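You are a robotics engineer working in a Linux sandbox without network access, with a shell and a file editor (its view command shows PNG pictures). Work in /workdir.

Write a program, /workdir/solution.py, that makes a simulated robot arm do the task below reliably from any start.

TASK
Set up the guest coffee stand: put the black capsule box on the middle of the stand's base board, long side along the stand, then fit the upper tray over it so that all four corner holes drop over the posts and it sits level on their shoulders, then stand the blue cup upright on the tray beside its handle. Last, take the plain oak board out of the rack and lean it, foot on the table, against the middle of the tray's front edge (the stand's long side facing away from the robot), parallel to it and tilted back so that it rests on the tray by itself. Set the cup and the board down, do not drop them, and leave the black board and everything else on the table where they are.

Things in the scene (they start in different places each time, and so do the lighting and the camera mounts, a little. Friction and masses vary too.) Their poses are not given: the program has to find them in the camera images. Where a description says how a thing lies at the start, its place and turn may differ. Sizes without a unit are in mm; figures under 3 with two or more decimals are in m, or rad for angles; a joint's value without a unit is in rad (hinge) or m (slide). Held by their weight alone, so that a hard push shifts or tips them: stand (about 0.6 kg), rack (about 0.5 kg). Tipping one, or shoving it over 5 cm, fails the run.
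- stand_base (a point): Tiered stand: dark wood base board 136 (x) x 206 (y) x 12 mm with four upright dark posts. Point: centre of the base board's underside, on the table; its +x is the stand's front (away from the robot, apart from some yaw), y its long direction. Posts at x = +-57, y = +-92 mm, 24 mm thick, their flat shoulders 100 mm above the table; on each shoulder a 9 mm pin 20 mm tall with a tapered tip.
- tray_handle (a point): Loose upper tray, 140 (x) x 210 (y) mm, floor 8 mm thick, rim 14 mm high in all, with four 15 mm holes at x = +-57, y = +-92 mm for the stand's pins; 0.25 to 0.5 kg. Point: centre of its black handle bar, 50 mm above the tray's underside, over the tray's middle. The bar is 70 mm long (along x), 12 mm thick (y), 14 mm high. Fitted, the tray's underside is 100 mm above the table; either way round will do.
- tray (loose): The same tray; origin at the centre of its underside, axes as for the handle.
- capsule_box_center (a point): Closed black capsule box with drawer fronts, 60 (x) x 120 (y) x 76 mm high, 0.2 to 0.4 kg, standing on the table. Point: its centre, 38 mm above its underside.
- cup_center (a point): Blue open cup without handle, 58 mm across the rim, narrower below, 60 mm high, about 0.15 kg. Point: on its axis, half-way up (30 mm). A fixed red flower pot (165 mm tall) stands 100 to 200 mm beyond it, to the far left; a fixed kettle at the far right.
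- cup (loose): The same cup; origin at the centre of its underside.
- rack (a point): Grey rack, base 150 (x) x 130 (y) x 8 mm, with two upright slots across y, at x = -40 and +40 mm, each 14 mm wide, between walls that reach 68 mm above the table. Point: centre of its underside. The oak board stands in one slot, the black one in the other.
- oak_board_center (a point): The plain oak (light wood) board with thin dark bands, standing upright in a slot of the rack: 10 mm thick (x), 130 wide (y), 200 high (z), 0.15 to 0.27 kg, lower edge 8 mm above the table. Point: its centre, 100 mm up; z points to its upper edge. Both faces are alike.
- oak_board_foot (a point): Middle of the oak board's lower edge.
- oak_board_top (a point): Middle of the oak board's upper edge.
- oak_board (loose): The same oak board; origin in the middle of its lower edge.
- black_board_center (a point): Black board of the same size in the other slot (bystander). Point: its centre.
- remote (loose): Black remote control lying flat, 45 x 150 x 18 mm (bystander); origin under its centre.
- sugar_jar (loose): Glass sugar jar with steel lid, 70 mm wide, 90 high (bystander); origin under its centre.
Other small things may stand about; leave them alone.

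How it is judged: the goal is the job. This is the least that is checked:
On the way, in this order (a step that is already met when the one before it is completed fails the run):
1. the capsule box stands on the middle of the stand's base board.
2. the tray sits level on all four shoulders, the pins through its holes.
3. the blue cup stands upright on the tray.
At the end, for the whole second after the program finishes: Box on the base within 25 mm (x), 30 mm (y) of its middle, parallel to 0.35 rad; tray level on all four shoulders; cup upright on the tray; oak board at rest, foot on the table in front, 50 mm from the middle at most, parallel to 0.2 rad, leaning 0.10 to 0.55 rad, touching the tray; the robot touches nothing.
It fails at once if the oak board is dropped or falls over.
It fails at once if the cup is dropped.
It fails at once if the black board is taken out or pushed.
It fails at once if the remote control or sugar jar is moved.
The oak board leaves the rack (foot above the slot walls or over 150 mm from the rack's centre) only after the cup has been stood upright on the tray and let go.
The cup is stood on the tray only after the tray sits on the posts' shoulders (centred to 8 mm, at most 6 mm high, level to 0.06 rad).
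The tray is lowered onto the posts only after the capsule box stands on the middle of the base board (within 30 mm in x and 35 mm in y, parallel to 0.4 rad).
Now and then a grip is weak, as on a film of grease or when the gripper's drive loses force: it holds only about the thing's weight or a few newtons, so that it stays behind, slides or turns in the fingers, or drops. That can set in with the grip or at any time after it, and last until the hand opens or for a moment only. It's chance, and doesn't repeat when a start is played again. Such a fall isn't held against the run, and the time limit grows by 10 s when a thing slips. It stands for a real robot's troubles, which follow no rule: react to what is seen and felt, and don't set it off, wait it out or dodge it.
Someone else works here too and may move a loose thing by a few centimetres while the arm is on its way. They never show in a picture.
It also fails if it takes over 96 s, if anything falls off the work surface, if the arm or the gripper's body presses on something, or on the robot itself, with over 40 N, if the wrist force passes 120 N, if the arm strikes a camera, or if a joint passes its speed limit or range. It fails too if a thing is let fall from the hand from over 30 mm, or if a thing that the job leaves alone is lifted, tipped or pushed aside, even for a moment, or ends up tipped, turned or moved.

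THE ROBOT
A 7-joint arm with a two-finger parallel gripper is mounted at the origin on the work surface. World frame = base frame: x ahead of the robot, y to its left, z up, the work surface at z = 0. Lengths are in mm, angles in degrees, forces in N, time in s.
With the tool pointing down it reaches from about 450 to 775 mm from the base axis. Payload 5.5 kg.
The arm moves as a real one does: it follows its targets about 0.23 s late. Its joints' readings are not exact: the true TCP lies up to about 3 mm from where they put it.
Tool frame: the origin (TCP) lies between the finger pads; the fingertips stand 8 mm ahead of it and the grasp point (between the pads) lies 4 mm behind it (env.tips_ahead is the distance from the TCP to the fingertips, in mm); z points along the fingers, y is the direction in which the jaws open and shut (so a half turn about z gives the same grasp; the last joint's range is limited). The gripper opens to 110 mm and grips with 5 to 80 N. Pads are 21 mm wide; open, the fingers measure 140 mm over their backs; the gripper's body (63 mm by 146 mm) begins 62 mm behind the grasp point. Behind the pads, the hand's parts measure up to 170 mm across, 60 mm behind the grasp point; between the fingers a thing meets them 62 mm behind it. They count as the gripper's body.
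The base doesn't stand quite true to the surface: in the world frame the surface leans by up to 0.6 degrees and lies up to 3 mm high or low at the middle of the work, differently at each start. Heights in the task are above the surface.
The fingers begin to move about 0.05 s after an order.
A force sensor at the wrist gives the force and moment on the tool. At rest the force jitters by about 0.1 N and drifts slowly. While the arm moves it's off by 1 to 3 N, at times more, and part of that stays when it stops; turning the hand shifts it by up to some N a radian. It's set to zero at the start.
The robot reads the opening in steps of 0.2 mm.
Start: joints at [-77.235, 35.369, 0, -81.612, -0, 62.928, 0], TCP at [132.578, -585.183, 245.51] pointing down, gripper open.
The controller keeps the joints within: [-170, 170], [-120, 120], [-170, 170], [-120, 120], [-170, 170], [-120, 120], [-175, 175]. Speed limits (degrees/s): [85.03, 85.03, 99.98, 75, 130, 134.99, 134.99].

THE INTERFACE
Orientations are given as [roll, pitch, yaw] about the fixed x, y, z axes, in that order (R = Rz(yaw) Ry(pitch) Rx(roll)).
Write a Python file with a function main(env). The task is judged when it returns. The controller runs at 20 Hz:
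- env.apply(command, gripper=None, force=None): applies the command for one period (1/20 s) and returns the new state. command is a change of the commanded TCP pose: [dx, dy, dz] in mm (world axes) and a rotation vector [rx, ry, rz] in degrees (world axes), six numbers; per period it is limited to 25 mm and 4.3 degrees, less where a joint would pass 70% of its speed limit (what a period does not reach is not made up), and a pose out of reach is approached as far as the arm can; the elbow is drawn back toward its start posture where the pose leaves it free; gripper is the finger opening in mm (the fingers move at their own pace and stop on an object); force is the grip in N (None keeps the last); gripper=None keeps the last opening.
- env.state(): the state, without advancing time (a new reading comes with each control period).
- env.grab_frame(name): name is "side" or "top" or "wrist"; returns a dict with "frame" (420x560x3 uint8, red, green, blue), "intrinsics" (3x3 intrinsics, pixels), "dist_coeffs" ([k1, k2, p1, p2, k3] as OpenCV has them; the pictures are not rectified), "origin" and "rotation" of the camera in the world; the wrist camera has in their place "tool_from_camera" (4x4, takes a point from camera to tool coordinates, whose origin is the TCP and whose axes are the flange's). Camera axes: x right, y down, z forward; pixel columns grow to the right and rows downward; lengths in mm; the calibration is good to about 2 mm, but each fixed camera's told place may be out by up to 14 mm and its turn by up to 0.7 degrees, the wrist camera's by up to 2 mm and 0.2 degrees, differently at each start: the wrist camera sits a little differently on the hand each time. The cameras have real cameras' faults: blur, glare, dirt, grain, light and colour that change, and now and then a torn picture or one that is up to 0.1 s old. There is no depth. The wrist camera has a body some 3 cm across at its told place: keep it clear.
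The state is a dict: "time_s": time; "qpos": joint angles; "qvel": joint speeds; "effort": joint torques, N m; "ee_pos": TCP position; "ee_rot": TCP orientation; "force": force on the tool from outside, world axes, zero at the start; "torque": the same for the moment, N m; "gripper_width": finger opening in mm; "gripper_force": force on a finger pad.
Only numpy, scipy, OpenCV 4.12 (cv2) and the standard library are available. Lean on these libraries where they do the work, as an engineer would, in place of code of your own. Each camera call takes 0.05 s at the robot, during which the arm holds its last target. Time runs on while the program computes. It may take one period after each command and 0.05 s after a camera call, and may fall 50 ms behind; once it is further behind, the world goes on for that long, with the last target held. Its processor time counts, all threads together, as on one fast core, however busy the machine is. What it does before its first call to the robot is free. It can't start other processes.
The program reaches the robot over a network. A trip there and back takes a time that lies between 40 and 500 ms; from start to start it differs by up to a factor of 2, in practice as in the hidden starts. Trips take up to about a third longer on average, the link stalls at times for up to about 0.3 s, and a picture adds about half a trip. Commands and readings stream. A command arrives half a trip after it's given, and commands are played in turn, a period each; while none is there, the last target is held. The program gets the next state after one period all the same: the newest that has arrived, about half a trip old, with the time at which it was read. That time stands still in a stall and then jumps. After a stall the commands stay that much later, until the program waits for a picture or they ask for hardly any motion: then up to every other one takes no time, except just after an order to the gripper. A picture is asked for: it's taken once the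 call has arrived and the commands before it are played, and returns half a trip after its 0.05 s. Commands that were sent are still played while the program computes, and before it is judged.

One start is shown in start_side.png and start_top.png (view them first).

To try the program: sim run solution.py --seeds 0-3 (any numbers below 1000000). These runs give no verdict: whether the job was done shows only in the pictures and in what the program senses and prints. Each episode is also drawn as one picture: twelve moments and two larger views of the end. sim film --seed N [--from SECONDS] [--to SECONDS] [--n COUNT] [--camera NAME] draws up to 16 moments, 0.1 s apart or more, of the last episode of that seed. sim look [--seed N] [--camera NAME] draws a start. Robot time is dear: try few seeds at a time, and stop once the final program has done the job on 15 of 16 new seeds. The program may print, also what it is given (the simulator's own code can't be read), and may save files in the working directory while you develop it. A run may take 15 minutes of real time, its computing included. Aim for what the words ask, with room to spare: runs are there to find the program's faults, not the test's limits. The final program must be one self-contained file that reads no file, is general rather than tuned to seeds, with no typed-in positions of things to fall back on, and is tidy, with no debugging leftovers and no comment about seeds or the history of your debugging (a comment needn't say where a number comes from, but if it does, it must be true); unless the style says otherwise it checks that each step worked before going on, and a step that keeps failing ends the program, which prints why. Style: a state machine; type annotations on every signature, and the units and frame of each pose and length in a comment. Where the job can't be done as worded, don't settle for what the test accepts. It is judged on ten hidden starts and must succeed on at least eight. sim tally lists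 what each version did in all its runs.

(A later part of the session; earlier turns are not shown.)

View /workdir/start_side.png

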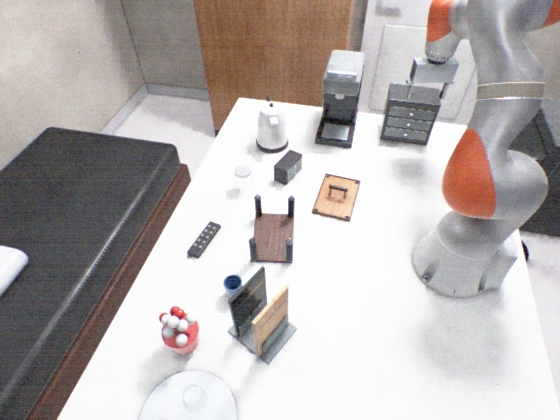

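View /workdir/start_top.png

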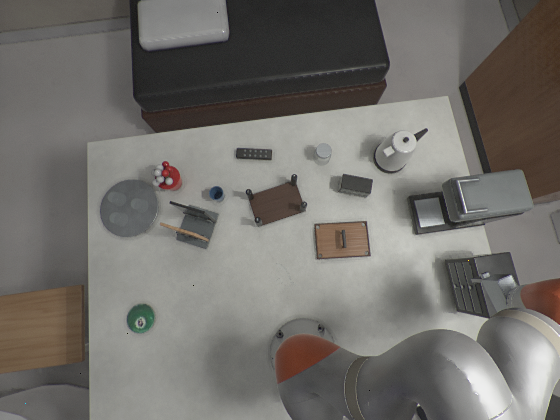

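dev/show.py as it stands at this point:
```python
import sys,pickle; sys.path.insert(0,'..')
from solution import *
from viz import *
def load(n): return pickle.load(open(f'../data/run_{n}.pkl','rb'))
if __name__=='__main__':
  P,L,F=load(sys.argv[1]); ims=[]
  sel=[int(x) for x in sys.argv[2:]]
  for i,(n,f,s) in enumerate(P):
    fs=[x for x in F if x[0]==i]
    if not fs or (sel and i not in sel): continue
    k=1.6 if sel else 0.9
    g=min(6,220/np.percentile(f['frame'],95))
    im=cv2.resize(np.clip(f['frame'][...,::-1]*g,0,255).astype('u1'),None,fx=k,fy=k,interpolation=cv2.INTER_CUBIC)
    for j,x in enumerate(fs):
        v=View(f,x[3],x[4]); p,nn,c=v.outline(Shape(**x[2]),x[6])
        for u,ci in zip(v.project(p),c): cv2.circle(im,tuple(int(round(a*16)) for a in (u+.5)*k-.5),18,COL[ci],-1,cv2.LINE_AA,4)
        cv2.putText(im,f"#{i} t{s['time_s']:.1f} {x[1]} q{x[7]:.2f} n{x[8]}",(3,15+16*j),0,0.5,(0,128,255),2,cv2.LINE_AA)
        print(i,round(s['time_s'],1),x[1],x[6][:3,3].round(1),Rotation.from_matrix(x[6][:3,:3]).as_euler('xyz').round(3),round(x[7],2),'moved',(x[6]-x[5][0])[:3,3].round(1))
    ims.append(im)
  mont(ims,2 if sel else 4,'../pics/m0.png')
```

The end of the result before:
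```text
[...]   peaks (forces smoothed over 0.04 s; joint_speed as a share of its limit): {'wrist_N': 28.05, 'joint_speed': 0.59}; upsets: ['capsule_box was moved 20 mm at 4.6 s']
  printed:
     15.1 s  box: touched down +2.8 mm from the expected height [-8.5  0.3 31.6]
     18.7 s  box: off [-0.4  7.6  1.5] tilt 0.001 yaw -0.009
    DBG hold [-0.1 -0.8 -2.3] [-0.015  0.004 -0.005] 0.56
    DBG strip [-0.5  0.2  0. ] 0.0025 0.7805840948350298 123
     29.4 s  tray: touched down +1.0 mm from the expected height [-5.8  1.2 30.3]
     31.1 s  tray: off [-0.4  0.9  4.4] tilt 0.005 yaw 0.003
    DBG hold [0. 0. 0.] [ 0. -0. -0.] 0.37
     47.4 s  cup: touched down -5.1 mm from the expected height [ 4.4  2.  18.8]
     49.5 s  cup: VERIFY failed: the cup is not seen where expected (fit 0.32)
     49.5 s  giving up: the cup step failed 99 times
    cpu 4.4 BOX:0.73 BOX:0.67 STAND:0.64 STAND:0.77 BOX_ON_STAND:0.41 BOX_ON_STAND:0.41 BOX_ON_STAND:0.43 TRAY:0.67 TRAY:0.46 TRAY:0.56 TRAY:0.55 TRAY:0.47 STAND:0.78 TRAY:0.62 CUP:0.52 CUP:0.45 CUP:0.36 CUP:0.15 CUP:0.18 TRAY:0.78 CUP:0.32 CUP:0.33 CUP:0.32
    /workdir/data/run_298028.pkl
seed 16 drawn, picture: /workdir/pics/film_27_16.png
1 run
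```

```bash
cd /workdir/dev; python3 show.py 298028
```

View /workdir/pics/m0.png

```text
2 5.5 BOX [ 673.4 -293.1    1.9] [-0.002 -0.001  0.044] 0.73 moved [29.8  4.9  1.9]
3 7.1 BOX [ 673.5 -297.8    3.8] [ 0.   -0.    0.04] 0.67 moved [ 0.1 -4.6  1.9]
4 12.4 STAND [ 4.722e+02  9.000e-01 -1.000e-01] [-0.001  0.    -0.087] 0.64 moved [10.3 11.7 -0.1]
5 18.1 STAND [4.729e+02 7.000e-01 2.000e-01] [-0.001 -0.001 -0.088] 0.77 moved [ 0.7 -0.2  0.3]
6 18.3 BOX_ON_STAND [472.8   8.6  14.2] [ 0.    -0.001 -0.102] 0.41 moved [0.6 7.7 2.2]
7 18.5 BOX_ON_STAND [473.3   8.7  13.3] [ 0.    -0.002 -0.099] 0.41 moved [1.  7.8 1.4]
8 18.7 BOX_ON_STAND [473.2   8.3  13.7] [-0.    -0.001 -0.097] 0.43 moved [1.  7.4 1.8]
9 20.6 TRAY [ 389.8 -332.7    4.9] [-0.001 -0.001  0.204] 0.67 moved [ 3.4 -1.6  5. ]
10 21.8 TRAY [ 388.6 -332.6    4.6] [0.001 0.001 0.205] 0.46 moved [-1.2  0.1 -0.3]
11 26.3 TRAY [436.8   2.9 145.9] [-0.015  0.004 -0.093] 0.56 moved [-0.1 -0.8 -2.3]
11 26.3 TRAY [436.7   5.6 140.3] [ 0.005  0.007 -0.092] 0.55 moved [-0.2  1.9 -0.9]
11 26.3 TRAY [436.6   5.  138.1] [-0.008  0.006 -0.091] 0.47 moved [-0.3  1.3  3.9]
11 26.3 STAND [4.724e+02 1.000e+00 3.000e-01] [ 0.     0.    -0.086] 0.78 moved [-0.5  0.3  0. ]
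12 31.1 TRAY [472.6   1.6 104.6] [ 0.004  0.004 -0.085] 0.62 moved [-0.3  0.9  4.4]
13 35.1 CUP [608.6 362.3  -0. ] [ 0. -0.  0.] 0.52 moved [-0.8 -0.9  0.1]
14 36.3 CUP [ 6.105e+02  3.621e+02 -1.000e-01] [0. 0. 0.] 0.45 moved [ 1.9 -0.1 -0.1]
15 44.9 CUP [479.3  59.1 176.9] [0.000e+00 1.000e-03 1.223e+00] 0.36 moved [ 2.   1.8 -0.7]
15 44.9 CUP [477.4  57.2 170.2] [-0.     0.     1.223] 0.15 moved [ 0.1 -0.2 -0.4]
15 44.9 CUP [479.2  58.  164.3] [0.    0.    1.224] 0.18 moved [1.9 0.7 0.7]
15 44.9 TRAY [472.2   0.8 103.5] [-0.     0.    -0.084] 0.78 moved [-0.4 -0.8 -1.2]
16 49.0 CUP [478.9  58.  111.6] [-0.    -0.     1.225] 0.32 moved [2.  1.3 0.1]
17 49.2 CUP [477.4  58.5 111.5] [ 0.    -0.     1.225] 0.33 moved [0.5 1.9 0.1]
18 49.4 CUP [477.5  58.4 111.5] [ 0.    -0.     1.225] 0.32 moved [0.5 1.7 0. ]
```

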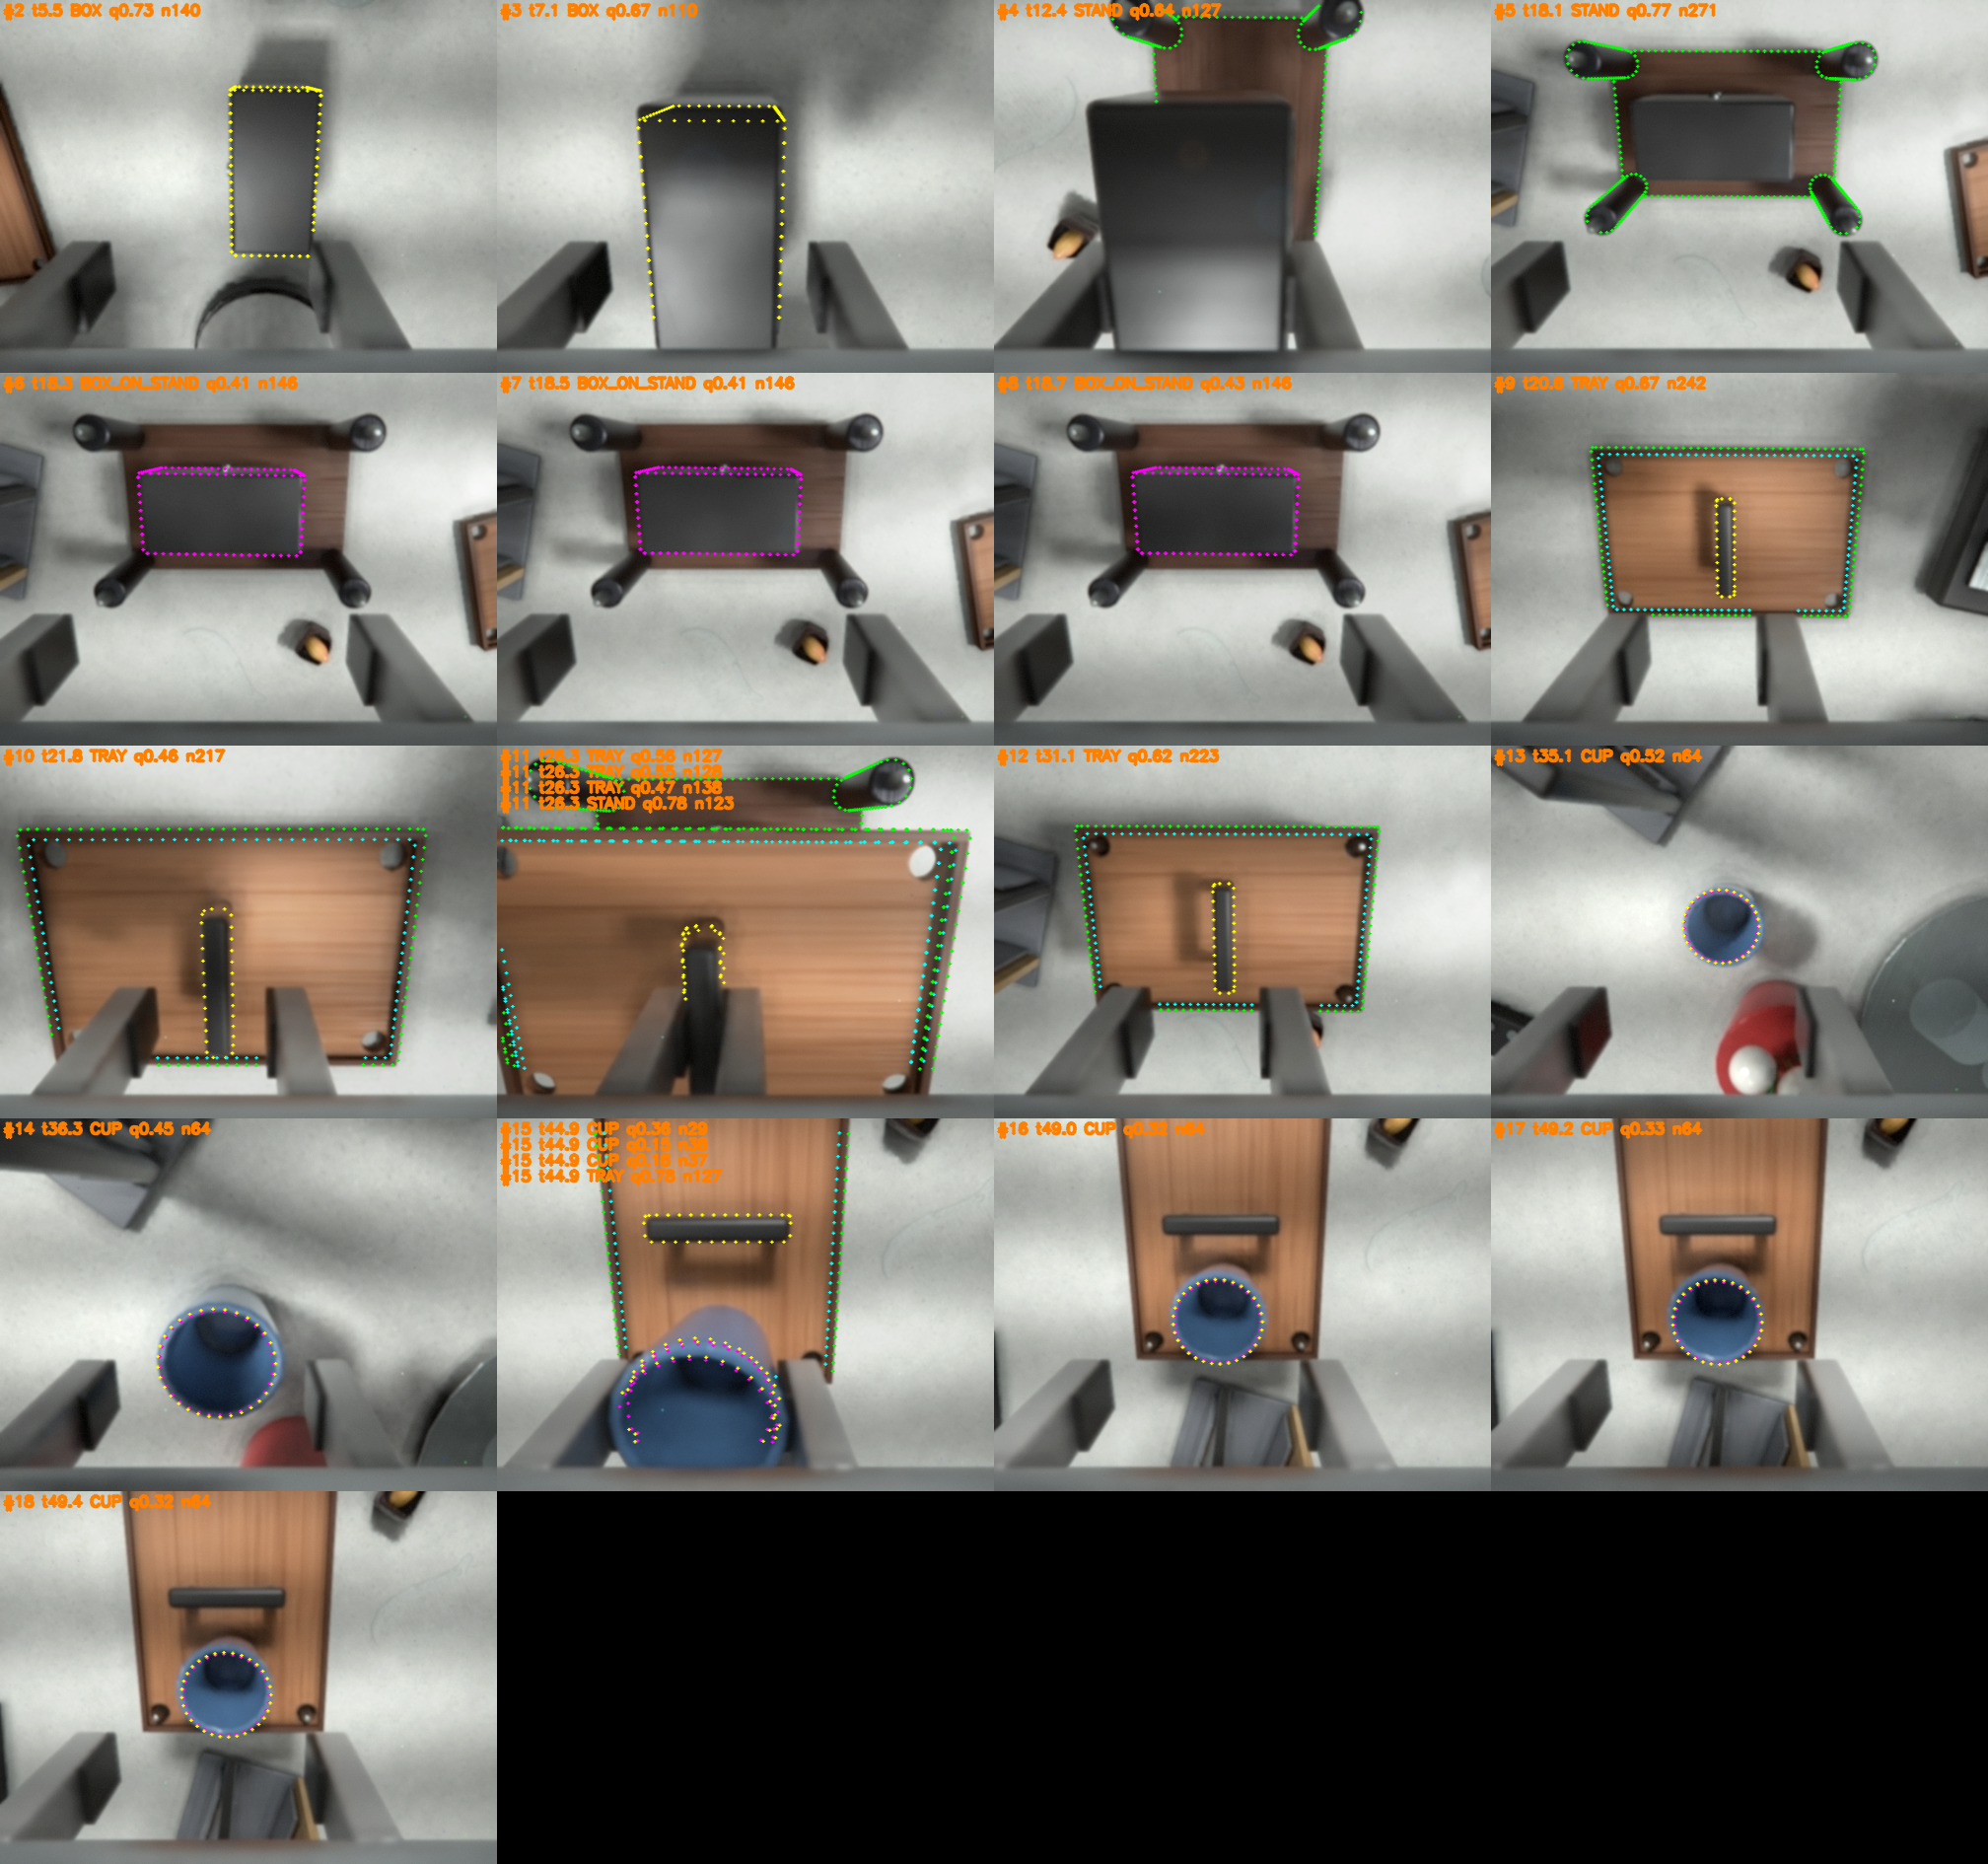

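```bash
cd /workdir/dev; cat > t4.py <<'E'
from show import *
P,L,F=load(298028)
ims=[]
for i,z in ((10,2.0),(12,101.2),(15,101.2)):
    x=[x for x in F if x[0]==i and x[1]=='TRAY'][0]; v=View(P[i][1],x[3],x[4]); T=x[6].copy(); T[2,3]=z
    gx,gy=np.meshgrid(np.arange(85,-85,-.25),np.arange(120,-120,-.25),indexing='ij')
    px=v.project(transform(T,np.stack([gx,gy,gx*0+14],-1))).astype('f4')
    im=cv2.remap(P[i][1]['frame'],px,None,cv2.INTER_CUBIC); ims.append(im[...,::-1].copy())
    r=im[...,0].astype(float)
    for nm,prof,c in (('y',r[200:330].mean(0),gy[0]),('x',r[:,250:400].mean(1),gx[:,0])):
        d=np.gradient(cv2.GaussianBlur(prof[None],(0,0),1.5)[0]); pk=[k for k in range(1,len(d)-1) if abs(d[k])>1.2 and abs(d[k])>=abs(d[k-1]) and abs(d[k])>abs(d[k+1])]
        print(i,nm,[(float(c[k]),round(float(d[k]),1)) for k in pk])
ims.append(cv2.resize(P[11][1]['frame'][...,::-1],(960,680),interpolation=cv2.INTER_CUBIC))
mont(ims,2,'../pics/m1.png')
E
python3 t4.py
```

View /workdir/pics/m1.png

```text
10 y [(106.5, -8.1), (102.0, -4.1), (99.0, 5.6), (93.5, 1.2), (12.0, -3.5), (-3.25, 6.1), (-10.25, 1.4), (-12.0, 2.0), (-93.25, -1.4), (-99.25, -5.6), (-102.0, 6.5), (-106.5, 4.3)]
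10 x [(80.25, -2.2), (77.0, -2.7), (70.25, -4.3), (65.5, 1.4), (62.0, 1.6), (-19.25, -2.8), (-64.5, -5.4), (-67.75, 3.9), (-71.75, 9.6), (-81.75, 1.5)]
12 y [(106.75, -4.3), (102.25, -2.5), (99.75, 4.3), (96.5, 2.5), (39.5, -2.0), (23.75, 1.3), (19.75, 1.4), (10.75, -6.9), (1.25, 3.0), (-3.5, 5.3), (-96.5, -7.4), (-102.0, 6.3), (-106.0, 10.1)]
12 x [(82.0, -1.5), (79.5, -1.4), (73.25, -1.5), (70.0, -2.4), (65.75, 2.4), (61.5, 2.0), (38.0, -1.8), (-65.25, -5.0), (-68.25, 2.1), (-71.75, 7.5)]
15 y [(86.75, 3.9), (82.75, 1.7), (52.25, 1.4), (45.0, -1.2), (42.0, -2.2), (38.75, -1.9), (11.5, -7.8), (8.5, 1.4), (1.5, 3.8), (-0.75, -2.0), (-3.25, 6.8), (-12.5, 1.3), (-56.25, -39.2)]
15 x [(70.75, -11.4), (67.0, -4.1), (64.75, 6.3), (62.0, 2.4), (37.0, -2.5), (-30.0, 1.3), (-38.5, 1.4), (-62.25, -2.3), (-65.25, -5.2), (-67.5, 1.2), (-70.5, 11.0)]
```

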